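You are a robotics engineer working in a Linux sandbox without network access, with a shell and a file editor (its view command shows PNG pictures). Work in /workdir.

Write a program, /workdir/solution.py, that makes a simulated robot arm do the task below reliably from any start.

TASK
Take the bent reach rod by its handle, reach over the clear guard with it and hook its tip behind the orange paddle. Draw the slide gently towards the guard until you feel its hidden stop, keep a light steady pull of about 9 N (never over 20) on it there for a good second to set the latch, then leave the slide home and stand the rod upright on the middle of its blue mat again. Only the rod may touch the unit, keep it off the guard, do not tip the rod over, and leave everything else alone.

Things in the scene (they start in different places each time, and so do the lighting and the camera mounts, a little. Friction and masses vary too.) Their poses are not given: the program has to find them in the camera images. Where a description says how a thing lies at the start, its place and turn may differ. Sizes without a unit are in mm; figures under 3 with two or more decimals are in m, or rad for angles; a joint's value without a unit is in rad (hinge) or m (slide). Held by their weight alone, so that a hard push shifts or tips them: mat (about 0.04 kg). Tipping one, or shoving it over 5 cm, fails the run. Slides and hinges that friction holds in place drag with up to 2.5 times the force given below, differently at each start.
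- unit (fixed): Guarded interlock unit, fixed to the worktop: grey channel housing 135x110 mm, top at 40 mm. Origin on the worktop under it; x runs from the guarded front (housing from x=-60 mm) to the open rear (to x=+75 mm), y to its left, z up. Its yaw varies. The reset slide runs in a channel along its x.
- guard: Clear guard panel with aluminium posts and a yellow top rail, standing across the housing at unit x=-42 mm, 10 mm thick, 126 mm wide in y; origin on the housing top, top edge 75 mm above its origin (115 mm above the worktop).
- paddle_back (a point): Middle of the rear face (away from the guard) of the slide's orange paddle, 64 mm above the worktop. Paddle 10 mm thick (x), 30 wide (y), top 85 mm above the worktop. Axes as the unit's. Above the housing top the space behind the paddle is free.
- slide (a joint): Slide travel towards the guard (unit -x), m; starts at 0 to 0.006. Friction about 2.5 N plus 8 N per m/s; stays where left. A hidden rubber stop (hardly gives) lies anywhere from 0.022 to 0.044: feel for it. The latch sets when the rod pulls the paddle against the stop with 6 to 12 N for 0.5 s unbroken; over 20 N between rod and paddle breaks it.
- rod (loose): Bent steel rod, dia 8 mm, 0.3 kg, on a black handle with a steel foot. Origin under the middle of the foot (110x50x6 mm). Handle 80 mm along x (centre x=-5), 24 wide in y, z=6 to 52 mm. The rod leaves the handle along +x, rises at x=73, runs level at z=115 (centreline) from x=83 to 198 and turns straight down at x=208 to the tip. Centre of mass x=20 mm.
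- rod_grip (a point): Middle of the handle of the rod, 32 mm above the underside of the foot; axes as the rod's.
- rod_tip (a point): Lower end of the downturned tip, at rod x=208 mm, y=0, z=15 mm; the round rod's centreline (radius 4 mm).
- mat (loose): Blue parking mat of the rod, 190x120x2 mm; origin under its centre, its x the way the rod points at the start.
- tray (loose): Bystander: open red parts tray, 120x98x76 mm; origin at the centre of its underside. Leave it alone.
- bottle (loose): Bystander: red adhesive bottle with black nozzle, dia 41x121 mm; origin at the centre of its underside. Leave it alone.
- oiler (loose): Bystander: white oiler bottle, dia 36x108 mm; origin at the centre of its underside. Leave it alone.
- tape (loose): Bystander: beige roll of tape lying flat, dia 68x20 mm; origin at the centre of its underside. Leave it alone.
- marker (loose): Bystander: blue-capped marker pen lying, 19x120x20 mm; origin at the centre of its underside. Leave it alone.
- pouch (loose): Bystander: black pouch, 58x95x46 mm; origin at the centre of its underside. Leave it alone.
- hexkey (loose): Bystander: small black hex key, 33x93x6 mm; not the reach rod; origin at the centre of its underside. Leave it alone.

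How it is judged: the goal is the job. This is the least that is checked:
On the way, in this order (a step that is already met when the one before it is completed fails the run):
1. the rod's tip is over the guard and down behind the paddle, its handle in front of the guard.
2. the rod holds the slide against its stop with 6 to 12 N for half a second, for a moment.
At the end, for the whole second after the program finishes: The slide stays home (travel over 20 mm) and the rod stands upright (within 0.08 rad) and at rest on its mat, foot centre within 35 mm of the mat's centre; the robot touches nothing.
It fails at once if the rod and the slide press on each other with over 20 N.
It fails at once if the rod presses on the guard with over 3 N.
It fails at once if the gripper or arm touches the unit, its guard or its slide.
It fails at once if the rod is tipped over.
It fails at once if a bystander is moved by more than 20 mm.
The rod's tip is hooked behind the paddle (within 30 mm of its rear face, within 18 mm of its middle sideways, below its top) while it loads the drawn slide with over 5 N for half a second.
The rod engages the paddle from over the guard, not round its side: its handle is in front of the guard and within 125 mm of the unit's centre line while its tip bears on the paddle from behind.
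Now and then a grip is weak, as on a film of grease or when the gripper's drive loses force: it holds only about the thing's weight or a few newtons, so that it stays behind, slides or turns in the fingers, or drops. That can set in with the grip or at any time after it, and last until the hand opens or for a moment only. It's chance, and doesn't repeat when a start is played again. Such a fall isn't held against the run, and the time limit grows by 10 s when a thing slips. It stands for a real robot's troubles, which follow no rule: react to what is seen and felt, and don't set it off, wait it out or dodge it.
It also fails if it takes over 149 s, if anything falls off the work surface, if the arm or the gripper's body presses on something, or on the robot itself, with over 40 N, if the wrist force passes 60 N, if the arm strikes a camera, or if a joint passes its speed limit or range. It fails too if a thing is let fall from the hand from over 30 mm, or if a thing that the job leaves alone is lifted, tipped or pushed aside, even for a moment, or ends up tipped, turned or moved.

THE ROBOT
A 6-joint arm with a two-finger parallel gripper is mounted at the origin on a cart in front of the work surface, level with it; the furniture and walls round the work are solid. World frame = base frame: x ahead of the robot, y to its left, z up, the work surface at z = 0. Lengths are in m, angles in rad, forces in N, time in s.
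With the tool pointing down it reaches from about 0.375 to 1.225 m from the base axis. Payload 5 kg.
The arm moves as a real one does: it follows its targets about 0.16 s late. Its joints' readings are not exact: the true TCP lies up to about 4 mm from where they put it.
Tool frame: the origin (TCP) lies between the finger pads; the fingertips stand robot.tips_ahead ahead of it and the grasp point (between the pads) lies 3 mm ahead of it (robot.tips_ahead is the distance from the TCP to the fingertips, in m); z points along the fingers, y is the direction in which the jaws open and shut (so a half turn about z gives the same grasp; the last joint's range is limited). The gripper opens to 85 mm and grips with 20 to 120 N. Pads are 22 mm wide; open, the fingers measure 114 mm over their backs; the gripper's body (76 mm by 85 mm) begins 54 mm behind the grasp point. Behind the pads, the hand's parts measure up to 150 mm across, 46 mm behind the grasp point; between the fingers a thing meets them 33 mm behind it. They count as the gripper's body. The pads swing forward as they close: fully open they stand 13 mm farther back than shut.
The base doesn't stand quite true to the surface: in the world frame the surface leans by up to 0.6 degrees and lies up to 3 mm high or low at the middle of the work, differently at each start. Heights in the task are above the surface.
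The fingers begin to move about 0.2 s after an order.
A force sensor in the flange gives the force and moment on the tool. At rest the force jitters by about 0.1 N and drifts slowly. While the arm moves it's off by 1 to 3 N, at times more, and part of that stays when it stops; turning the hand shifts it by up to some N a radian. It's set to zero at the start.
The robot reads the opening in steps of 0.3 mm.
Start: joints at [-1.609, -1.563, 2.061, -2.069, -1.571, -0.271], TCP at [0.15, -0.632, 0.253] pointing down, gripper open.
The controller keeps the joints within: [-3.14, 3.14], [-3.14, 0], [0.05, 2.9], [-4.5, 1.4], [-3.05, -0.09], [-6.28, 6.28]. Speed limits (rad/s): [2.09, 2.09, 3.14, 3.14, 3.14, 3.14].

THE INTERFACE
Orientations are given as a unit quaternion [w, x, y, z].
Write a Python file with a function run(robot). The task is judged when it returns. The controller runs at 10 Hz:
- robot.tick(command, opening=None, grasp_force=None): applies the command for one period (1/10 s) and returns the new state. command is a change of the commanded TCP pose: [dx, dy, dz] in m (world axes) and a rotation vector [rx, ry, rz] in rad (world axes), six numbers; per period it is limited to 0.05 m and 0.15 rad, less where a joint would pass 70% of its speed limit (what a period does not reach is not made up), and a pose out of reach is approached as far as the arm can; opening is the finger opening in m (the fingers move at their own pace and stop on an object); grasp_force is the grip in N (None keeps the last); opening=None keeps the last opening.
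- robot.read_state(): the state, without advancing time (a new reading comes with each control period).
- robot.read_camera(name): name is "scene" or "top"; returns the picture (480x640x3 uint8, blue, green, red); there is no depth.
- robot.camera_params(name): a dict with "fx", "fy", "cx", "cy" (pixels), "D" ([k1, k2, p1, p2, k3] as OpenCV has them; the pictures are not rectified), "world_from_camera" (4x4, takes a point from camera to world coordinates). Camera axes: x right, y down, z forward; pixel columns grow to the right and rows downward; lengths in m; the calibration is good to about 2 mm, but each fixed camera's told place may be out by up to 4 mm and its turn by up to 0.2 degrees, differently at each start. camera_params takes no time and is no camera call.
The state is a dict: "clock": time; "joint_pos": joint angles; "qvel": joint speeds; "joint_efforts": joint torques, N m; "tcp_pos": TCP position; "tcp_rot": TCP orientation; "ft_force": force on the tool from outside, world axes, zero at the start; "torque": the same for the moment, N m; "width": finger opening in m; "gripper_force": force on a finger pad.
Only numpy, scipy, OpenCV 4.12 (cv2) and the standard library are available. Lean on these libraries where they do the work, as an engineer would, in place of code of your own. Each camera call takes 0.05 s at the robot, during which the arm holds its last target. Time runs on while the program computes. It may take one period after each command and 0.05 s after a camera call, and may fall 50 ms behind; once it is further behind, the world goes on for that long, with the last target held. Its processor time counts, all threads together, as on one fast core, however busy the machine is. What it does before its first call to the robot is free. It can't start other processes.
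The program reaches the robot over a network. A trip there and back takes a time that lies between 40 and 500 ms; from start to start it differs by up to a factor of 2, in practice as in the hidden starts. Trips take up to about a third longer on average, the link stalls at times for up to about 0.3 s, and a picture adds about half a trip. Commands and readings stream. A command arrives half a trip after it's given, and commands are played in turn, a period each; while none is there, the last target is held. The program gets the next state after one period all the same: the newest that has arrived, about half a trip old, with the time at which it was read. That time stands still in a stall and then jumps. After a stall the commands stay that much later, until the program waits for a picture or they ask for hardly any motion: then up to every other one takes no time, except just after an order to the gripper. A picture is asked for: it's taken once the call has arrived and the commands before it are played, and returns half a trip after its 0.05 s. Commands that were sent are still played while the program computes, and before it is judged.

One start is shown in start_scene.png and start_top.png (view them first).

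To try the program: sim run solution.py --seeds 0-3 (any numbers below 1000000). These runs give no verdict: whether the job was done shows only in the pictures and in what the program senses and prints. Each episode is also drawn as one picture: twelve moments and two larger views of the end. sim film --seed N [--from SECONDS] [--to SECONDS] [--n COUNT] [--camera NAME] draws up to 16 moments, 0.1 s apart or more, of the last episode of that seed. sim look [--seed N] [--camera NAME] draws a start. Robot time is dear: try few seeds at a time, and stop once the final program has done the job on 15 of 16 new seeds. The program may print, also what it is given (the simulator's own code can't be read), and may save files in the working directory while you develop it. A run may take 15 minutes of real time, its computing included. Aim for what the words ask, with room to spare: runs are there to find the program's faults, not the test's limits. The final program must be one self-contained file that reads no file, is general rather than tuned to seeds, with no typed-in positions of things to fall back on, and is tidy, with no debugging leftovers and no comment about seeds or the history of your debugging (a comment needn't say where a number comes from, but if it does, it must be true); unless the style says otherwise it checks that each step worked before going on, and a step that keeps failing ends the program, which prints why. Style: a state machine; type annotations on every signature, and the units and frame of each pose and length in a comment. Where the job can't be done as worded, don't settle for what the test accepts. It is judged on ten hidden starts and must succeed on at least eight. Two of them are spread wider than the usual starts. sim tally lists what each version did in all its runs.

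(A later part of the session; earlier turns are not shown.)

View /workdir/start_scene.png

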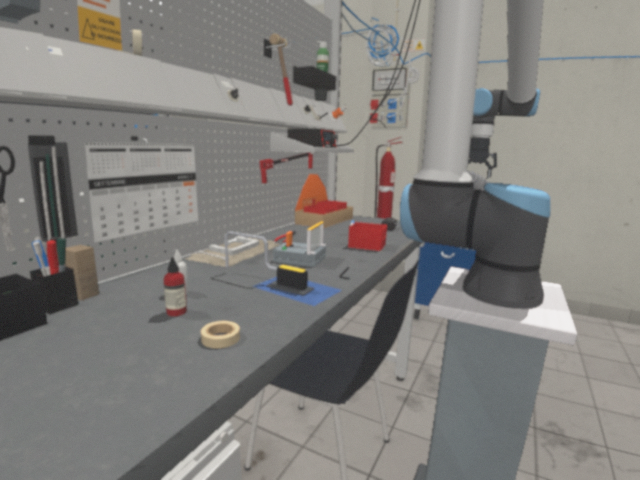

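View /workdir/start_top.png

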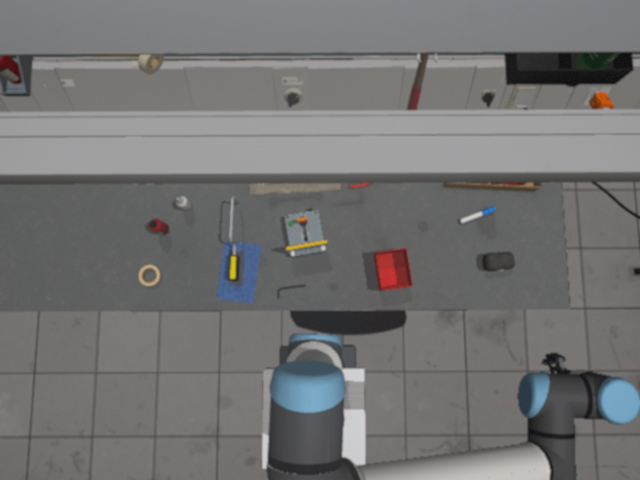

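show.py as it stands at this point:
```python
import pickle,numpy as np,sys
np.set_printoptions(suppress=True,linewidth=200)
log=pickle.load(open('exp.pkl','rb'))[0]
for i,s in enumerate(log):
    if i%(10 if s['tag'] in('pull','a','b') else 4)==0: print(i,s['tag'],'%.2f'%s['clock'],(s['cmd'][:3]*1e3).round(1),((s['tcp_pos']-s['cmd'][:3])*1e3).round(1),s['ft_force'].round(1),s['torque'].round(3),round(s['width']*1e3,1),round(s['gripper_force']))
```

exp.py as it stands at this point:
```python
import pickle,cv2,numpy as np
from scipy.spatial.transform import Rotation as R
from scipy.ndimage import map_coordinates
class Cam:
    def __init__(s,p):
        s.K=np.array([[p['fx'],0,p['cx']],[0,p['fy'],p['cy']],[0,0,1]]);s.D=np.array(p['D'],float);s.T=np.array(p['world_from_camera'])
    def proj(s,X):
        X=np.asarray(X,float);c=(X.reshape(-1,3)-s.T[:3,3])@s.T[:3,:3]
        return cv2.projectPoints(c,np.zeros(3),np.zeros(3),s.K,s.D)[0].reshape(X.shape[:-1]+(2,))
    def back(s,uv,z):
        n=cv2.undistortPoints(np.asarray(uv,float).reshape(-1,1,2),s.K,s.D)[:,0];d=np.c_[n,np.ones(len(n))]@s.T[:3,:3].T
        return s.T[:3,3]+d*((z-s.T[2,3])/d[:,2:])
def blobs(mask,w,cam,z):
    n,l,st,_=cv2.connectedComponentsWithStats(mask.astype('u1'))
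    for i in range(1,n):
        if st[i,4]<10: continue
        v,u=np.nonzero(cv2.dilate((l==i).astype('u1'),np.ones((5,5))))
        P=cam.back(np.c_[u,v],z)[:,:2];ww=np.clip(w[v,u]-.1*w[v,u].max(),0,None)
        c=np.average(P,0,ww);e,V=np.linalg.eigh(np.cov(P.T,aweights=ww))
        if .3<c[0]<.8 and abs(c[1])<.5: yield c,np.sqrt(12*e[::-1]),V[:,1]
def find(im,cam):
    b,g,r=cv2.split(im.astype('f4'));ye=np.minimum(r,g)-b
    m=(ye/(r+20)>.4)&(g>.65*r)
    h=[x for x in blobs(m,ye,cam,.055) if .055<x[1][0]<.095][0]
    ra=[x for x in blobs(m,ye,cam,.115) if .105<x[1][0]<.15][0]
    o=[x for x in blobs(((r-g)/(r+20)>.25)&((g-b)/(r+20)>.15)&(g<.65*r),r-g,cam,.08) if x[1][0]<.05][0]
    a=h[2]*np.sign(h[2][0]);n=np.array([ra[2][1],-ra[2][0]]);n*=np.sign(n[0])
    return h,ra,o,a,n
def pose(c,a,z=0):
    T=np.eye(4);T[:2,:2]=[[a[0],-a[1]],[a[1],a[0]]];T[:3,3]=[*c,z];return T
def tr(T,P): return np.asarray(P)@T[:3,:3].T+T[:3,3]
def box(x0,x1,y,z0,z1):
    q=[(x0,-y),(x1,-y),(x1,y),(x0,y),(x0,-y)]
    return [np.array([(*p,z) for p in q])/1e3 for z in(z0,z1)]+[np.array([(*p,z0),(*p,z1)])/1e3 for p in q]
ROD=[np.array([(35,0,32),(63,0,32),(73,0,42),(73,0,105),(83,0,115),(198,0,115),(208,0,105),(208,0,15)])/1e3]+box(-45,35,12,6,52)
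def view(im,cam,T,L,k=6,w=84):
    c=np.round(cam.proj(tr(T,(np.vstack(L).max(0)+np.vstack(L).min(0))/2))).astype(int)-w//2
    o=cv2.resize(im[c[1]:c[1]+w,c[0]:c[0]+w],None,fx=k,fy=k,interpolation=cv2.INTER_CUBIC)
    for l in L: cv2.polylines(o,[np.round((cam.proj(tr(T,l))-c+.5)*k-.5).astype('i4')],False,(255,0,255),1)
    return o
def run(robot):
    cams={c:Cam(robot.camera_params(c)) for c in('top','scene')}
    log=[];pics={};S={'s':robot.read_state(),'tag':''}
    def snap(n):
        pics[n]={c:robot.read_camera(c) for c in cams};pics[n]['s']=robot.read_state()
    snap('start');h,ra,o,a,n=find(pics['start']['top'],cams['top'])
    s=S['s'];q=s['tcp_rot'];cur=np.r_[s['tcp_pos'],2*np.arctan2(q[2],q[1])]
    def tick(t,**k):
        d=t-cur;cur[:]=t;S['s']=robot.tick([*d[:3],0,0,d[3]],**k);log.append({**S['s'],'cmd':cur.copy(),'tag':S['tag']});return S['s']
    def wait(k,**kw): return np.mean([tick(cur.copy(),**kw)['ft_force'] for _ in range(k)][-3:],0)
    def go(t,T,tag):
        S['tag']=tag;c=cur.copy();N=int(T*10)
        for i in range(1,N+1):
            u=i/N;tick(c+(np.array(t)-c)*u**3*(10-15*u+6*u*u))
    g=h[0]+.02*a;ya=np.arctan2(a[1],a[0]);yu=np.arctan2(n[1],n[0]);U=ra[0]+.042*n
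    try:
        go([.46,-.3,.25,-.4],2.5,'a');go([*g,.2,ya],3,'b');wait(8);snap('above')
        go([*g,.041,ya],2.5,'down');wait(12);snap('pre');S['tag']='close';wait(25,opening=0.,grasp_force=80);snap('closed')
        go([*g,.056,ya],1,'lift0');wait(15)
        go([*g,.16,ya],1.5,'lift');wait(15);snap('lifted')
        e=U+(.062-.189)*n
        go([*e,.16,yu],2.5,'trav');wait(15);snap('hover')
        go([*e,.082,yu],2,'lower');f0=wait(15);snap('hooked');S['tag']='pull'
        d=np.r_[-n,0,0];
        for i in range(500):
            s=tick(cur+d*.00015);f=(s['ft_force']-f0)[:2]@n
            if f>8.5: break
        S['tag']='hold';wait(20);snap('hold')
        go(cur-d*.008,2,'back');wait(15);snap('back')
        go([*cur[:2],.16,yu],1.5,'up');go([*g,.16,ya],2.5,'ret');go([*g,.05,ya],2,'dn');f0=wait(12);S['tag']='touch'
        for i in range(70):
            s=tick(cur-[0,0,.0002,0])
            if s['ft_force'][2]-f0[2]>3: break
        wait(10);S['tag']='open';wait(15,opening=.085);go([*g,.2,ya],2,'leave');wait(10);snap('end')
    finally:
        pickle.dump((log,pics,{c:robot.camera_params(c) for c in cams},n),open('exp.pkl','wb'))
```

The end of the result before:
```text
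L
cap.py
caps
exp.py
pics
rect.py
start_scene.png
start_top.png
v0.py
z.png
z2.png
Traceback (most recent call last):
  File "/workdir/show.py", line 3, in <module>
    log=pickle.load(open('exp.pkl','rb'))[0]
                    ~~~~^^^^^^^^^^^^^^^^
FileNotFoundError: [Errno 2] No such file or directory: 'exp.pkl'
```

```bash
cd /workdir; sim film --seed 5 --from 13 --to 22 --n 12 | tee f.txt; cp $(grep -o '/workdir.*png' f.txt) z2.png
python3 - <<'E'
s=open('exp.py').read()
s=s.replace("pics[n]['s']=robot.read_state()","pics[n]['s']=robot.read_state();pickle.dump((log,pics,{c:robot.camera_params(c) for c in cams}),open('exp.pkl','wb'))")
s=s.replace("snap('lifted')\n","snap('lifted')\n        if S['s']['width']<.02: return\n")
open('exp.py','w').write(s)
E
sim run exp.py --seeds 5; python3 show.py
```

View /workdir/z2.png

```text
picture: /workdir/pics/part_0_5.png
seed 5: ran (96.21 s, 0.05 s of it while the program computed)
  peaks (forces smoothed over 0.04 s; joint_speed as a share of its limit): {'wrist_N': 22.25, 'joint_speed': 0.36}
seed 5 drawn, picture: /workdir/pics/film_10_5.png
1 run
0 a 0.92 [ 150.1 -632.3  253.3] [-0.2 -0.2  0. ] [ 0.1 -0.1  0.1] [ 0.001  0.    -0.002] 85.5 0
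10 a 1.94 [ 270.4 -503.3  252. ] [-84.3 -90.8   1. ] [-0.6 -0.6 -0.2] [-0.079  0.079  0.001] 85.5 0
20 a 2.94 [ 450.2 -310.6  250.1] [-61.  -66.3   0.7] [ 0.8 -1.9 -0.6] [-0.037  0.005  0.035] 85.5 0
30 b 3.93 [ 460.2 -267.4  247.1] [ -0.2 -31.8   2.8] [-1.5 -2.5  0.1] [-0.149  0.076  0.07 ] 85.5 0
40 b 4.94 [461.7  16.8 221.9] [  -0.1 -156.9   14. ] [-2.7 -0.6 -0.6] [-0.154  0.07   0.067] 85.5 0
50 b 5.94 [462.9 252.6 201. ] [  0.2 -73.5   6.6] [-2.8 -1.3 -0.5] [-0.052  0.067  0.075] 85.5 0
60 b 6.94 [463.  263.5 200. ] [ 0. -0.  0.] [-1.  -2.5 -0. ] [-0.148  0.055  0.082] 85.5 0
64 down 8.32 [463.  263.5 199.3] [-0.   0.   0.7] [-0.8 -2.5 -0.1] [-0.149  0.056  0.076] 85.5 0
68 down 8.73 [463.  263.5 185.2] [ 0.   0.  14.4] [-0.6 -2.4  0. ] [-0.142  0.06   0.08 ] 85.5 0
72 down 9.13 [463.  263.5 149.5] [ 0.1  0.  38.8] [-1.2 -1.1  1. ] [-0.083  0.064  0.07 ] 85.5 0
76 down 9.54 [463.  263.5 102.8] [ 0.1  0.  52.2] [-1.1 -2.4 -0.5] [-0.109  0.071  0.078] 85.5 0
80 down 9.94 [463.  263.5  62.9] [ 0.2  0.  46.3] [-1.8 -1.7 -0.4] [-0.109  0.05   0.075] 85.5 0
84 down 10.33 [463.  263.5  43.3] [ 0.   0.  25.3] [-1.5 -1.8  0.7] [-0.115  0.071  0.075] 85.5 0
88 down 10.74 [463.  263.5  41. ] [-0.  -0.   4.4] [-0.9 -1.6 -0. ] [-0.114  0.063  0.075] 85.5 0
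92 down 11.14 [463.  263.5  41. ] [-0.  0.  0.] [-1.  -1.9  0.4] [-0.109  0.079  0.079] 85.5 0
96 down 11.53 [463.  263.5  41. ] [-0. -0. -0.] [-1.1 -2.   0.3] [-0.116  0.075  0.074] 85.5 0
100 close 12.93 [463.  263.5  41. ] [-0. -0. -0.] [-1.  -2.   0.6] [-0.104  0.074  0.069] 85.5 0
104 close 13.32 [463.  263.5  41. ] [-0.  0. -0.] [-1.1 -2.   0.3] [-0.11   0.071  0.08 ] 85.5 0
108 close 13.74 [463.  263.5  41. ] [0. 0. 0.] [-1.  -2.4  0.6] [-0.072  0.061  0.086] 28.1 0
112 close 14.14 [463.  263.5  41. ] [0.3 0.1 0.3] [-0.9 -1.8  4.9] [0.103 0.066 0.085] 23.1 79
116 close 14.54 [463.  263.5  41. ] [0.3 0.1 0.3] [-0.6 -1.9  5.1] [0.107 0.063 0.086] 23.1 79
120 close 14.93 [463.  263.5  41. ] [0.3 0.1 0.3] [-0.9 -1.8  4.9] [0.105 0.065 0.089] 23.1 79
124 close 15.26 [463.  263.5  41. ] [0.3 0.1 0.3] [-0.9 -1.8  4.8] [0.105 0.075 0.084] 23.1 79
128 lift0 16.80 [463.  263.5  45.8] [ 0.3  0.1 -4.5] [-0.7 -1.7  4.6] [0.123 0.035 0.078] 23.1 79
132 lift0 17.22 [463.  263.5  55.1] [ -0.2  -0.  -10.7] [-0.5 -1.9 -3.5] [-0.103  0.092  0.081] 23.1 78
136 lift0 17.61 [463.  263.5  56. ] [-0.2 -0.  -2.4] [-1.5 -2.  -3.5] [-0.118  0.103  0.089] 23.1 78
140 lift0 18.02 [463.  263.5  56. ] [-0.2 -0.  -0.2] [-1.  -2.1 -3.5] [-0.141  0.089  0.081] 23.1 78
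144 lift0 18.42 [463.  263.5  56. ] [-0.2 -0.  -0.2] [-1.2 -2.  -3.4] [-0.136  0.088  0.083] 23.1 78
148 lift0 18.82 [463.  263.5  56. ] [-0.2 -0.  -0.2] [-1.3 -2.1 -3.8] [-0.138  0.085  0.079] 23.1 78
152 lift 19.23 [463.  263.5  62. ] [-0.2 -0.  -6.2] [-1.2 -2.  -3.8] [-0.134  0.089  0.08 ] 23.1 78
156 lift 19.62 [463.  263.5 101.5] [ -0.3  -0.1 -42.3] [-0.9 -1.1 -3.8] [-0.13   0.071  0.072] 23.1 78
160 lift 20.00 [463.  263.5 147.3] [ -0.2  -0.  -57.5] [-1.1 -2.6 -2.9] [-0.126  0.078  0.075] 23.1 78
164 lift 20.42 [463.  263.5 160. ] [ -0.    0.  -20.7] [-1.  -2.1 -3.8] [-0.119  0.101  0.08 ] 23.1 78
168 lift 20.80 [463.  263.5 160. ] [-0.1 -0.  -1.1] [-1.6 -2.2 -3.1] [-0.127  0.102  0.086] 23.1 78
172 lift 21.23 [463.  263.5 160. ] [-0.2 -0.  -0.2] [-1.  -2.3 -3.1] [-0.124  0.103  0.083] 23.1 78
176 lift 21.62 [463.  263.5 160. ] [-0.2 -0.  -0.2] [-1.1 -2.3 -3.1] [-0.137  0.099  0.087] 23.1 78
180 trav 23.02 [463.  263.4 160. ] [-0.2  0.1 -0.2] [-1.1 -2.2 -3.1] [-0.116  0.1    0.088] 23.1 78
184 trav 23.43 [461.1 254.4 160. ] [ 1.7  8.9 -0.2] [-1.  -2.2 -3.1] [-0.114  0.097  0.086] 23.1 78
188 trav 23.82 [454.7 224.3 160. ] [ 6.6 32.2 -0.2] [-1.2 -1.6 -4. ] [-0.079  0.08   0.085] 23.1 78
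192 trav 24.22 [445.3 179.6 160. ] [10.5 50.2 -0.2] [-2.2 -1.4 -3.3] [-0.055  0.09   0.075] 23.1 78
196 trav 24.62 [436.3 137.2 160. ] [10.2 48.9 -0.2] [-0.8 -1.4 -4.1] [-0.101  0.108  0.078] 23.1 78
200 trav 25.01 [431.1 112.5 160. ] [ 6.9 33.3 -0.2] [-1.3 -1.7 -2.8] [-0.119  0.109  0.071] 23.1 78
204 trav 25.43 [430.  107.5 160. ] [ 1.6  8.3 -0.2] [-1.1 -1.4 -3.3] [-0.141  0.114  0.077] 23.1 78
208 trav 25.82 [430.  107.5 160. ] [-0.2  0.3 -0.2] [-1.2 -2.  -2.8] [-0.102  0.098  0.083] 23.1 78
212 trav 26.22 [430.  107.5 160. ] [-0.2  0.  -0.2] [-1.  -1.6 -2.7] [-0.09   0.093  0.076] 23.1 78
216 trav 26.62 [430.  107.5 160. ] [-0.2  0.  -0.2] [-1.1 -1.7 -2.9] [-0.092  0.107  0.079] 23.1 78
220 lower 28.05 [430.  107.5 159.9] [-0.2  0.  -0.1] [-1.1 -1.6 -3. ] [-0.091  0.105  0.076] 23.1 78
224 lower 28.45 [430.  107.5 151.9] [-0.2  0.   7.8] [-1.  -1.7 -2.9] [-0.091  0.105  0.078] 23.1 78
228 lower 28.84 [430.  107.5 128.3] [-0.2  0.  25.7] [-1.  -2.2 -2.4] [-0.124  0.107  0.088] 23.1 78
232 lower 29.23 [430.  107.5 100.3] [-0.1  0.  33.6] [-0.4 -1.6 -2.6] [-0.088  0.103  0.074] 23.1 78
236 lower 29.64 [430.  107.5  84.1] [-0.2  0.  20.7] [-1.7 -1.7 -3.1] [-0.118  0.122  0.095] 23.1 78
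240 lower 30.05 [430.  107.5  82. ] [-0.3  0.   3.7] [-0.8 -2.4 -2.6] [-0.097  0.101  0.081] 23.1 78
244 lower 30.44 [430.  107.5  82. ] [-0.3  0.  -0.1] [-1.  -1.9 -2.6] [-0.092  0.1    0.073] 23.1 78
248 lower 30.84 [430.  107.5  82. ] [-0.2  0.  -0.2] [-1.  -1.9 -2.8] [-0.091  0.088  0.072] 23.1 78
252 lower 31.25 [430.  107.5  82. ] [-0.2  0.  -0.2] [-0.9 -1.7 -2.7] [-0.094  0.093  0.072] 23.1 78
260 pull 33.04 [429.2 107.6  82. ] [ 0.5 -0.  -0.2] [-0.7 -1.9 -3.1] [-0.094  0.085  0.078] 23.1 78
270 pull 33.94 [427.7 107.7  82. ] [ 0.6 -0.  -0.2] [-0.7 -2.1 -2.7] [-0.111  0.074  0.067] 23.1 78
280 pull 35.03 [426.2 107.9  82. ] [ 0.6 -0.  -0.2] [-0.8 -1.7 -3. ] [-0.107  0.083  0.067] 23.1 78
290 pull 36.06 [424.7 108.   82. ] [ 0.5 -0.  -0.2] [-0.7 -1.8 -3.3] [-0.102  0.077  0.065] 23.1 78
300 pull 37.05 [423.2 108.2  82. ] [ 0.6 -0.  -0.2] [-0.9 -2.1 -2.9] [-0.119  0.088  0.069] 23.1 78
310 pull 38.05 [421.7 108.3  82. ] [ 0.5 -0.  -0.2] [-0.9 -2.  -3. ] [-0.123  0.081  0.063] 23.1 78
320 pull 39.06 [420.2 108.5  82. ] [ 0.5 -0.  -0.2] [-1.  -2.2 -3.2] [-0.126  0.091  0.079] 23.1 78
330 pull 40.04 [418.7 108.6  82. ] [ 0.5 -0.  -0.2] [-1.2 -2.2 -3. ] [-0.114  0.105  0.083] 23.1 78
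340 pull 41.05 [417.2 108.8  82. ] [ 0.5 -0.  -0.2] [-1.1 -2.3 -2.6] [-0.115  0.1    0.08 ] 23.1 78
350 pull 42.04 [415.7 108.9  82. ] [ 0.9 -0.1  0.1] [ 3.6 -2.5 -3.8] [-0.182 -0.987  0.091] 23.1 78
360 pull 43.05 [414.2 109.   82. ] [ 0.9 -0.1  0.1] [ 3.5 -2.3 -4. ] [-0.21  -0.953  0.083] 23.1 78
370 pull 44.05 [412.7 109.2  82. ] [ 0.9 -0.1  0.1] [ 3.1 -2.5 -3.7] [-0.222 -0.954  0.092] 23.1 78
380 pull 45.06 [411.2 109.3  82. ] [ 0.9 -0.1  0.1] [ 3.5 -2.8 -4.1] [-0.231 -0.971  0.079] 23.1 78
390 pull 46.06 [409.7 109.5  82. ] [ 0.9 -0.1  0.1] [ 3.2 -2.5 -4. ] [-0.245 -0.947  0.072] 23.1 78
400 pull 47.06 [408.3 109.6  82. ] [ 0.9 -0.1  0.1] [ 3.3 -2.8 -4.2] [-0.256 -0.964  0.058] 23.1 78
410 pull 48.06 [406.8 109.8  82. ] [ 0.9 -0.1  0.1] [ 3.7 -2.4 -3.9] [-0.241 -0.965  0.049] 23.1 78
420 pull 49.06 [405.3 109.9  82. ] [ 0.9 -0.1  0.1] [ 3.2 -2.4 -4. ] [-0.264 -0.947  0.059] 23.1 78
430 pull 50.06 [403.8 110.1  82. ] [ 0.9 -0.1  0.1] [ 3.  -2.9 -3.9] [-0.283 -0.929  0.059] 23.1 78
440 pull 51.06 [402.3 110.2  82. ] [ 0.9 -0.1  0.1] [ 3.  -3.  -4.3] [-0.298 -0.94   0.051] 23.1 78
450 pull 52.05 [400.8 110.4  82. ] [ 0.9 -0.1  0.1] [ 3.2 -2.7 -4. ] [-0.289 -0.935  0.038] 23.1 78
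460 pull 53.05 [399.3 110.5  82. ] [ 0.9 -0.1  0.1] [ 3.1 -3.1 -4.2] [-0.308 -0.94   0.043] 23.1 78
470 pull 54.06 [397.8 110.7  82. ] [ 0.9 -0.1  0.1] [ 3.2 -2.9 -3.8] [-0.3   -0.927  0.037] 23.1 78
480 pull 55.06 [396.3 110.8  82. ] [ 0.9 -0.1  0.1] [ 3.3 -2.8 -3.6] [-0.303 -0.928  0.025] 23.1 78
490 pull 56.05 [394.8 110.9  82. ] [ 0.9 -0.1  0.1] [ 3.4 -2.5 -3.6] [-0.28  -0.952  0.039] 23.1 78
500 pull 57.06 [393.3 111.1  82. ] [ 0.9 -0.1  0.1] [ 3.4 -2.9 -3.9] [-0.29  -0.968  0.037] 23.1 78
510 pull 58.06 [391.8 111.2  82. ] [ 0.9 -0.1  0.1] [ 3.3 -2.7 -3.8] [-0.3   -0.963  0.034] 23.1 78
520 pull 59.05 [390.3 111.4  82. ] [ 0.9 -0.1  0.1] [ 3.3 -2.9 -3.9] [-0.32  -0.959  0.023] 23.1 78
530 pull 60.06 [388.8 111.5  82. ] [ 0.9 -0.1  0.1] [ 3.3 -2.8 -3.7] [-0.3   -0.948  0.015] 23.1 78
540 pull 61.03 [387.4 111.7  82. ] [ 0.9 -0.1  0.1] [ 3.  -3.  -3.7] [-0.324 -0.944  0.013] 23.1 78
550 pull 62.05 [385.9 111.8  82. ] [ 0.9 -0.1  0.1] [ 3.2 -3.1 -3.9] [-0.332 -0.943  0.019] 23.1 78
560 pull 63.06 [384.4 112.   82. ] [ 0.9 -0.1  0.1] [ 3.  -3.1 -3.7] [-0.333 -0.941  0.001] 23.1 78
570 pull 64.06 [382.9 112.1  82. ] [ 0.9 -0.1  0.1] [ 3.  -2.9 -3.9] [-0.336 -0.932 -0.004] 23.1 78
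580 pull 65.05 [381.4 112.3  82. ] [ 0.9 -0.1  0.1] [ 3.2 -2.8 -3.6] [-0.331 -0.93  -0.013] 23.1 78
590 pull 66.06 [379.9 112.4  82. ] [ 0.9 -0.1  0.1] [ 3.3 -2.8 -3.7] [-0.332 -0.949 -0.011] 23.1 78
600 pull 67.06 [378.4 112.5  82. ] [ 0.9 -0.1  0.1] [ 3.3 -2.8 -4. ] [-0.299 -0.985  0.009] 23.1 78
610 pull 68.06 [376.9 112.7  82. ] [ 0.9 -0.1  0.1] [ 3.4 -2.7 -3.4] [-0.321 -0.964  0.009] 23.1 78
620 hold 69.06 [376.  112.8  82. ] [ 1.1 -0.2  0.6] [12.6 -3.4 -6.1] [-0.411 -3.163  0.102] 23.1 78
624 hold 69.46 [376.  112.8  82. ] [ 1.  -0.2  0.6] [13.1 -3.2 -6.4] [-0.403 -3.297  0.107] 23.1 78
628 hold 69.86 [376.  112.8  82. ] [ 1.  -0.2  0.6] [13.  -3.2 -6.1] [-0.409 -3.297  0.116] 23.1 78
632 hold 70.25 [376.  112.8  82. ] [ 1.  -0.2  0.6] [13.  -3.2 -6.3] [-0.401 -3.296  0.107] 23.1 79
636 hold 70.64 [376.  112.8  82. ] [ 1.  -0.2  0.6] [13.2 -3.2 -6.2] [-0.415 -3.299  0.106] 23.1 79
640 back 72.08 [376.5 112.7  82. ] [ 0.6 -0.2  0.6] [13.  -3.2 -6.4] [-0.407 -3.29   0.107] 23.1 79
644 back 72.48 [378.5 112.5  82. ] [-1.4  0.1  0.5] [ 9.  -2.7 -5. ] [-0.34  -2.367  0.091] 23.1 78
648 back 72.88 [381.4 112.2  82. ] [-3.5  0.4 -0.2] [-1.8 -2.  -2.9] [-0.115  0.136  0.097] 23.1 79
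652 back 73.28 [383.5 112.   82. ] [-2.8  0.3 -0.2] [-1.1 -2.1 -3. ] [-0.113  0.117  0.099] 23.1 79
656 back 73.68 [384. 112.  82.] [-1.   0.1 -0.2] [-1.6 -1.9 -3.1] [-0.116  0.126  0.106] 23.1 79
660 back 74.08 [384. 112.  82.] [-0.3  0.  -0.2] [-1.7 -1.7 -3.1] [-0.107  0.122  0.092] 23.1 79
664 back 74.47 [384. 112.  82.] [-0.2  0.  -0.2] [-1.5 -2.  -3.2] [-0.115  0.123  0.091] 23.1 79
668 back 74.88 [384. 112.  82.] [-0.2  0.  -0.2] [-1.4 -1.9 -3.2] [-0.104  0.134  0.101] 23.1 79
672 up 76.30 [384.  112.   82.2] [-0.2  0.  -0.4] [-1.6 -1.9 -3.2] [-0.109  0.131  0.096] 23.1 79
676 up 76.68 [384.  112.   98.4] [ -0.2   0.  -16.4] [-1.5 -2.  -3.4] [-0.111  0.125  0.092] 23.1 79
680 up 77.10 [384.  112.  135.2] [ -0.3   0.  -40.4] [-1.9 -2.  -4. ] [-0.142  0.121  0.099] 23.1 79
684 up 77.50 [384.  112.  158.5] [ -0.1   0.  -28.7] [-0.4 -1.6 -3.1] [-0.111  0.107  0.082] 23.1 79
688 ret 77.89 [384.3 112.7 160. ] [-0.5 -0.7 -4.1] [-1.5 -2.2 -2.1] [-0.103  0.119  0.081] 23.1 79
692 ret 78.30 [391.3 126.1 160. ] [ -7.4 -13.7  -0.3] [-1.5 -1.8 -2.7] [-0.135  0.126  0.092] 23.1 79
696 ret 78.70 [409.1 160.1 160. ] [-19.7 -37.3  -0.2] [-2.1 -3.  -2.8] [-0.174  0.137  0.098] 23.1 79
700 ret 79.10 [432.3 204.6 160. ] [-27.8 -53.1  -0.2] [-0.3 -2.6 -2.7] [-0.156  0.139  0.092] 23.1 79
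704 ret 79.50 [452.1 242.6 160. ] [-25.1 -48.   -0.1] [-1.6 -2.3 -2.9] [-0.121  0.128  0.103] 23.1 79
708 ret 79.89 [461.9 261.3 160. ] [-14.1 -26.9  -0.2] [-1.7 -2.2 -2.4] [-0.085  0.139  0.114] 23.1 79
712 dn 80.28 [463.  263.5 159.9] [-3.1 -5.6 -0.1] [-1.5 -2.1 -3.3] [-0.085  0.123  0.104] 23.1 79
716 dn 80.70 [463.  263.5 148.6] [-0.3 -0.1 11.1] [-1.5 -2.4 -2.6] [-0.127  0.119  0.101] 23.1 79
720 dn 81.10 [463.  263.5 115.2] [-0.2 -0.  37. ] [-2.  -1.7 -2.6] [-0.092  0.137  0.09 ] 23.1 79
724 dn 81.49 [463.  263.5  75.9] [-0.1 -0.  48.3] [-0.8 -2.8 -2.1] [-0.095  0.126  0.089] 23.1 79
728 dn 81.90 [463.  263.5  52.9] [-0.2 -0.  30.9] [-1.6 -1.8 -3.5] [-0.088  0.138  0.093] 23.1 79
732 dn 82.30 [463.  263.5  50. ] [-0.3 -0.1  6.3] [-1.4 -2.3 -3.5] [-0.11   0.113  0.094] 23.1 79
736 dn 82.70 [463.  263.5  50. ] [-0.3 -0.  -0.1] [-1.5 -2.  -2.8] [-0.103  0.125  0.086] 23.1 79
740 dn 83.08 [463.  263.5  50. ] [-0.2 -0.  -0.2] [-1.3 -1.8 -2.5] [-0.094  0.12   0.088] 23.1 79
744 touch 83.49 [463.  263.5  49.8] [-0.2 -0.   0. ] [-1.2 -1.9 -2.6] [-0.094  0.125  0.087] 23.1 79
748 touch 83.90 [463.  263.5  49. ] [-0.2 -0.   0.7] [-1.3 -1.8 -2.6] [-0.089  0.118  0.083] 23.1 79
752 touch 84.29 [463.  263.5  48.2] [-0.2 -0.   0.8] [-1.5 -1.9 -2.8] [-0.085  0.118  0.088] 23.1 79
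756 touch 84.67 [463.  263.5  47.4] [-0.2 -0.   0.8] [-1.6 -2.1 -2.6] [-0.078  0.131  0.089] 23.1 79
760 touch 85.09 [463.  263.5  46.6] [-0.2 -0.   0.8] [-1.1 -2.1 -2.5] [-0.09   0.112  0.076] 23.1 79
764 touch 85.49 [463.  263.5  45.8] [-0.2 -0.   0.8] [-1.1 -2.1 -2.7] [-0.088  0.111  0.078] 23.1 79
768 touch 85.90 [463.  263.5  45. ] [-0.2 -0.   0.9] [-1.3 -2.  -2.5] [-0.093  0.109  0.081] 23.1 79
772 touch 86.30 [463.  263.5  44.2] [-0.2 -0.   0.9] [-0.9 -2.  -2.4] [-0.077  0.109  0.072] 23.1 79
776 touch 86.69 [463.  263.5  43.4] [-0.2 -0.   0.9] [-0.9 -1.8 -2.6] [-0.098  0.1    0.075] 23.1 79
780 touch 87.10 [463.  263.5  42.6] [-0.2 -0.   0.9] [-1.  -1.9 -2.7] [-0.099  0.101  0.077] 23.1 79
784 touch 87.50 [463.  263.5  41.8] [-0.2 -0.   0.8] [-1.  -2.  -2.9] [-0.1    0.086  0.07 ] 23.1 79
788 touch 87.89 [463.  263.5  41. ] [-0.2 -0.   0.7] [-1.4 -2.  -2.9] [-0.12   0.11   0.091] 23.1 79
792 touch 88.25 [463.  263.5  40.4] [0.1 0.  0.9] [-3.3 -2.9  5.9] [-0.163  0.623  0.12 ] 23.1 80
796 touch 88.70 [463.  263.5  40.4] [0.7 0.2 0.7] [-6.1 -3.7 20.4] [-0.194  1.602  0.146] 23.1 82
800 touch 89.09 [463.  263.5  40.4] [0.7 0.2 0.7] [-6.9 -3.7 21.3] [-0.254  1.775  0.141] 23.1 82
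804 open 89.49 [463.  263.5  40.4] [0.7 0.2 0.7] [-6.7 -3.7 21.2] [-0.255  1.764  0.14 ] 23.1 82
808 open 89.90 [463.  263.5  40.4] [0. 0. 0.] [-1.6 -2.  -0.1] [-0.124  0.078  0.087] 50.0 0
812 open 90.30 [463.  263.5  40.4] [-0.  0. -0.] [-1.2 -1.9 -0.1] [-0.121  0.075  0.077] 84.9 0
816 open 90.70 [463.  263.5  40.4] [-0. -0. -0.] [-1.3 -2.  -0.1] [-0.122  0.078  0.076] 84.9 0
820 leave 91.09 [463.  263.5  49.6] [-0.   0.  -9.3] [-1.1 -1.8 -0. ] [-0.123  0.07   0.09 ] 84.9 0
824 leave 91.49 [463.  263.5  91.1] [ -0.1  -0.  -44.4] [-0.8 -2.1 -0.3] [-0.122  0.065  0.078] 84.9 0
828 leave 91.90 [463.  263.5 149.3] [  0.2   0.1 -73.2] [-0.9 -1.3 -0.2] [-0.128  0.053  0.085] 84.9 0
832 leave 92.30 [463.  263.5 190.8] [  0.2   0.  -70. ] [-2.6 -2.2 -0.9] [-0.136  0.072  0.09 ] 84.9 0
836 leave 92.70 [463.  263.5 200. ] [  0.2   0.  -26.4] [-1.3 -1.5  0.6] [-0.137  0.08   0.093] 84.9 0
840 leave 93.09 [463.  263.5 200. ] [ 0.1  0.  -2.1] [-1.7 -1.7 -0.8] [-0.121  0.089  0.089] 84.9 0
844 leave 93.50 [463.  263.5 200. ] [-0.  0. -0.] [-1.3 -1.8 -0.3] [-0.123  0.07   0.082] 84.9 0
```

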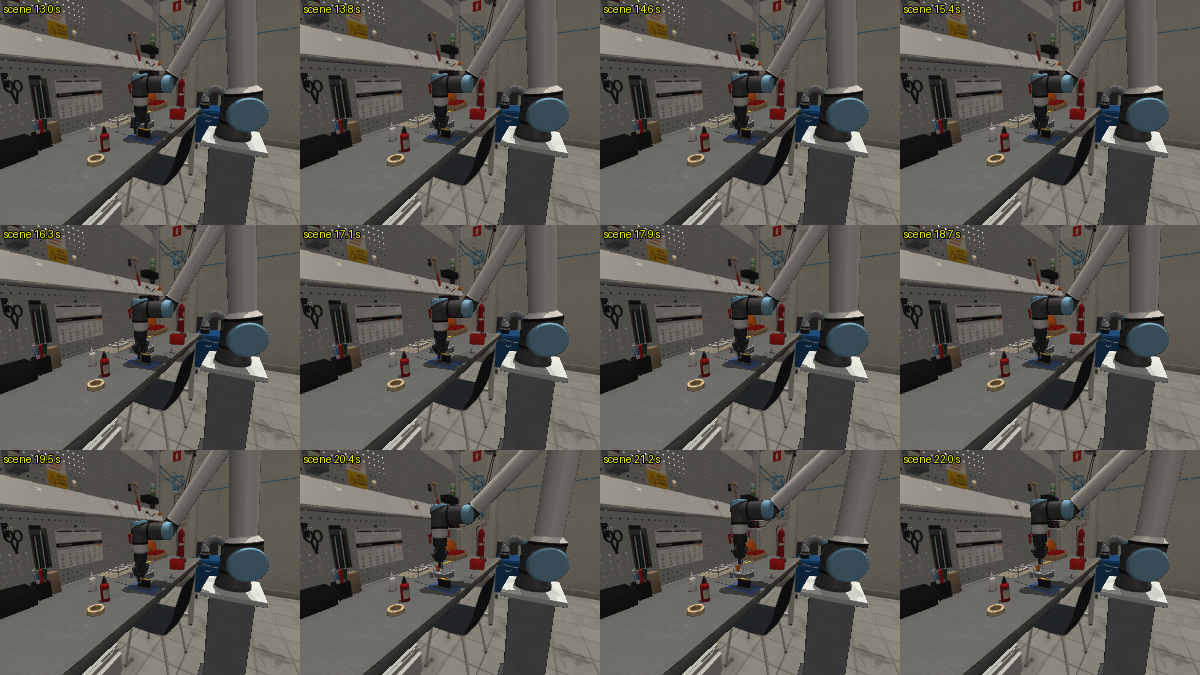

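```bash
cd /workdir; cp exp.pkl exp5.pkl; python3 - <<'E'
import pickle,numpy as np,cv2
np.set_printoptions(suppress=True,linewidth=200)
log,pics=pickle.load(open('exp.pkl','rb'))[:2]
for i in [*range(340,350),*range(610,624),*range(640,648),*range(788,797)]:
    s=log[i];print(i,s['tag'],'%.2f'%s['clock'],(s['cmd'][:3]*1e3).round(2),((s['tcp_pos'])*1e3).round(2),s['ft_force'].round(1),s['torque'].round(3))
F=np.array([np.r_[s['ft_force'],s['torque']] for s in log]);print(F[623:639].std(0),F[260:340].std(0))
N=['above','pre','lifted','hover','hooked','hold']
a=[np.hstack([cv2.resize(pics[n]['top'][170:330,180:380],None,fx=2.5,fy=2.5,interpolation=cv2.INTER_CUBIC),cv2.resize(pics[n]['scene'][160:320,200:400],None,fx=2.5,fy=2.5,interpolation=cv2.INTER_CUBIC)]) for n in N]
cv2.imwrite('z.png',np.hstack([np.vstack(a[:3]),np.vstack(a[3:])]))
E
```

View /workdir/z.png

```text
340 pull 41.05 [417.21 108.75  82.  ] [417.69 108.72  81.82] [-1.1 -2.3 -2.6] [-0.115  0.1    0.08 ]
341 pull 41.16 [417.06 108.77  82.  ] [417.54 108.74  81.82] [-0.9 -2.1 -2.5] [-0.107  0.103  0.08 ]
342 pull 41.25 [416.91 108.78  82.  ] [417.39 108.75  81.81] [-0.9 -2.1 -2.6] [-0.113  0.105  0.073]
343 pull 41.34 [416.76 108.8   82.  ] [417.31 108.76  81.85] [ 0.1 -2.3 -2.7] [-0.119 -0.162  0.082]
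344 pull 41.45 [416.61 108.81  82.  ] [417.27 108.76  81.92] [ 1.5 -2.1 -3.2] [-0.144 -0.454  0.095]
345 pull 41.54 [416.46 108.83  82.  ] [417.22 108.75  81.98] [ 2.4 -2.4 -3.4] [-0.162 -0.692  0.092]
346 pull 41.66 [416.31 108.84  82.  ] [417.16 108.75  82.05] [ 3.5 -2.4 -3.8] [-0.193 -0.984  0.088]
347 pull 41.76 [416.17 108.86  82.  ] [417.04 108.75  82.07] [ 3.7 -2.3 -3.6] [-0.185 -0.98   0.092]
348 pull 41.83 [416.02 108.87  82.  ] [416.93 108.77  82.07] [ 3.5 -2.5 -3.6] [-0.183 -0.969  0.091]
349 pull 41.96 [415.87 108.89  82.  ] [416.75 108.78  82.07] [ 3.6 -2.5 -3.8] [-0.183 -0.975  0.09 ]
610 pull 68.06 [376.9  112.69  82.  ] [377.78 112.57  82.08] [ 3.4 -2.7 -3.4] [-0.321 -0.964  0.009]
611 pull 68.16 [376.75 112.71  82.  ] [377.63 112.59  82.07] [ 3.6 -2.8 -3.8] [-0.316 -0.987  0.01 ]
612 pull 68.25 [376.6  112.72  82.  ] [377.52 112.6   82.09] [ 4.  -2.8 -4. ] [-0.333 -1.138  0.013]
613 pull 68.36 [376.45 112.74  82.  ] [377.46 112.6   82.15] [ 5.2 -2.8 -4.2] [-0.333 -1.41   0.026]
614 pull 68.44 [376.31 112.75  82.  ] [377.4 112.6  82.2] [ 6.3 -3.  -4.6] [-0.346 -1.624  0.033]
615 pull 68.56 [376.16 112.77  82.  ] [377.33 112.6   82.26] [ 7.3 -2.9 -4.8] [-0.361 -1.915  0.057]
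616 pull 68.64 [376.01 112.78  82.  ] [377.28 112.59  82.31] [ 8.4 -3.2 -5.4] [-0.377 -2.148  0.066]
617 hold 68.74 [376.01 112.78  82.  ] [377.25 112.6   82.39] [ 8.9 -2.8 -4.7] [-0.355 -2.33   0.086]
618 hold 68.86 [376.01 112.78  82.  ] [377.17 112.6   82.45] [10.3 -3.1 -5.1] [-0.37  -2.65   0.089]
619 hold 68.96 [376.01 112.78  82.  ] [377.12 112.59  82.51] [11.4 -3.2 -5.6] [-0.39  -2.908  0.095]
620 hold 69.06 [376.01 112.78  82.  ] [377.06 112.59  82.56] [12.6 -3.4 -6.1] [-0.411 -3.163  0.102]
621 hold 69.16 [376.01 112.78  82.  ] [377.03 112.59  82.6 ] [13.  -3.3 -6.3] [-0.407 -3.274  0.106]
622 hold 69.24 [376.01 112.78  82.  ] [377.04 112.59  82.62] [13.1 -3.4 -6.3] [-0.412 -3.294  0.11 ]
623 hold 69.36 [376.01 112.78  82.  ] [377.04 112.59  82.62] [13.2 -3.4 -6.4] [-0.41  -3.3    0.102]
640 back 72.08 [376.47 112.73  82.  ] [377.03 112.58  82.62] [13.  -3.2 -6.4] [-0.407 -3.29   0.107]
641 back 72.17 [376.83 112.7   82.  ] [377.04 112.59  82.62] [13.1 -3.3 -6.4] [-0.405 -3.268  0.115]
642 back 72.28 [377.3  112.65  82.  ] [377.05 112.59  82.59] [12.5 -3.  -6.1] [-0.398 -3.127  0.103]
643 back 72.38 [377.88 112.6   82.  ] [377.08 112.59  82.55] [11.3 -3.  -5.7] [-0.378 -2.878  0.092]
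644 back 72.48 [378.53 112.53  82.  ] [377.14 112.6   82.46] [ 9.  -2.7 -5. ] [-0.34  -2.367  0.091]
645 back 72.57 [379.25 112.46  82.  ] [377.21 112.62  82.36] [ 7.  -2.7 -4.5] [-0.314 -1.891  0.078]
646 back 72.67 [379.99 112.39  82.  ] [377.39 112.61  82.21] [ 3.3 -2.6 -3.5] [-0.259 -1.116  0.065]
647 back 72.78 [380.73 112.32  82.  ] [377.62 112.6   82.02] [-0.6 -2.2 -2.6] [-0.137 -0.18   0.087]
788 touch 87.89 [462.99 263.47  41.  ] [462.77 263.44  41.74] [-1.4 -2.  -2.9] [-0.12   0.11   0.091]
789 touch 87.99 [462.99 263.47  40.8 ] [462.78 263.43  41.54] [-1.3 -2.1 -3.3] [-0.114  0.108  0.088]
790 touch 88.09 [462.99 263.47  40.6 ] [462.8  263.43  41.36] [-2.  -2.1 -0.8] [-0.128  0.226  0.102]
791 touch 88.19 [462.99 263.47  40.4 ] [462.97 263.48  41.31] [-2.9 -2.7  3.2] [-0.15   0.456  0.111]
792 touch 88.25 [462.99 263.47  40.4 ] [463.06 263.49  41.27] [-3.3 -2.9  5.9] [-0.163  0.623  0.12 ]
793 touch 88.40 [462.99 263.47  40.4 ] [463.31 263.55  41.21] [-4.7 -3.3 12. ] [-0.188  1.017  0.141]
794 touch 88.47 [462.99 263.47  40.4 ] [463.45 263.58  41.18] [-5.2 -3.3 15. ] [-0.19   1.228  0.145]
795 touch 88.60 [462.99 263.47  40.4 ] [463.65 263.64  41.14] [-5.9 -3.7 19.3] [-0.206  1.533  0.148]
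796 touch 88.70 [462.99 263.47  40.4 ] [463.74 263.65  41.13] [-6.1 -3.7 20.4] [-0.194  1.602  0.146]
[0.10795821 0.08959195 0.07891901 0.00506528 0.00423424 0.00404896] [0.14894482 0.16918393 0.15706366 0.01054452 0.00844701 0.00812678]
```

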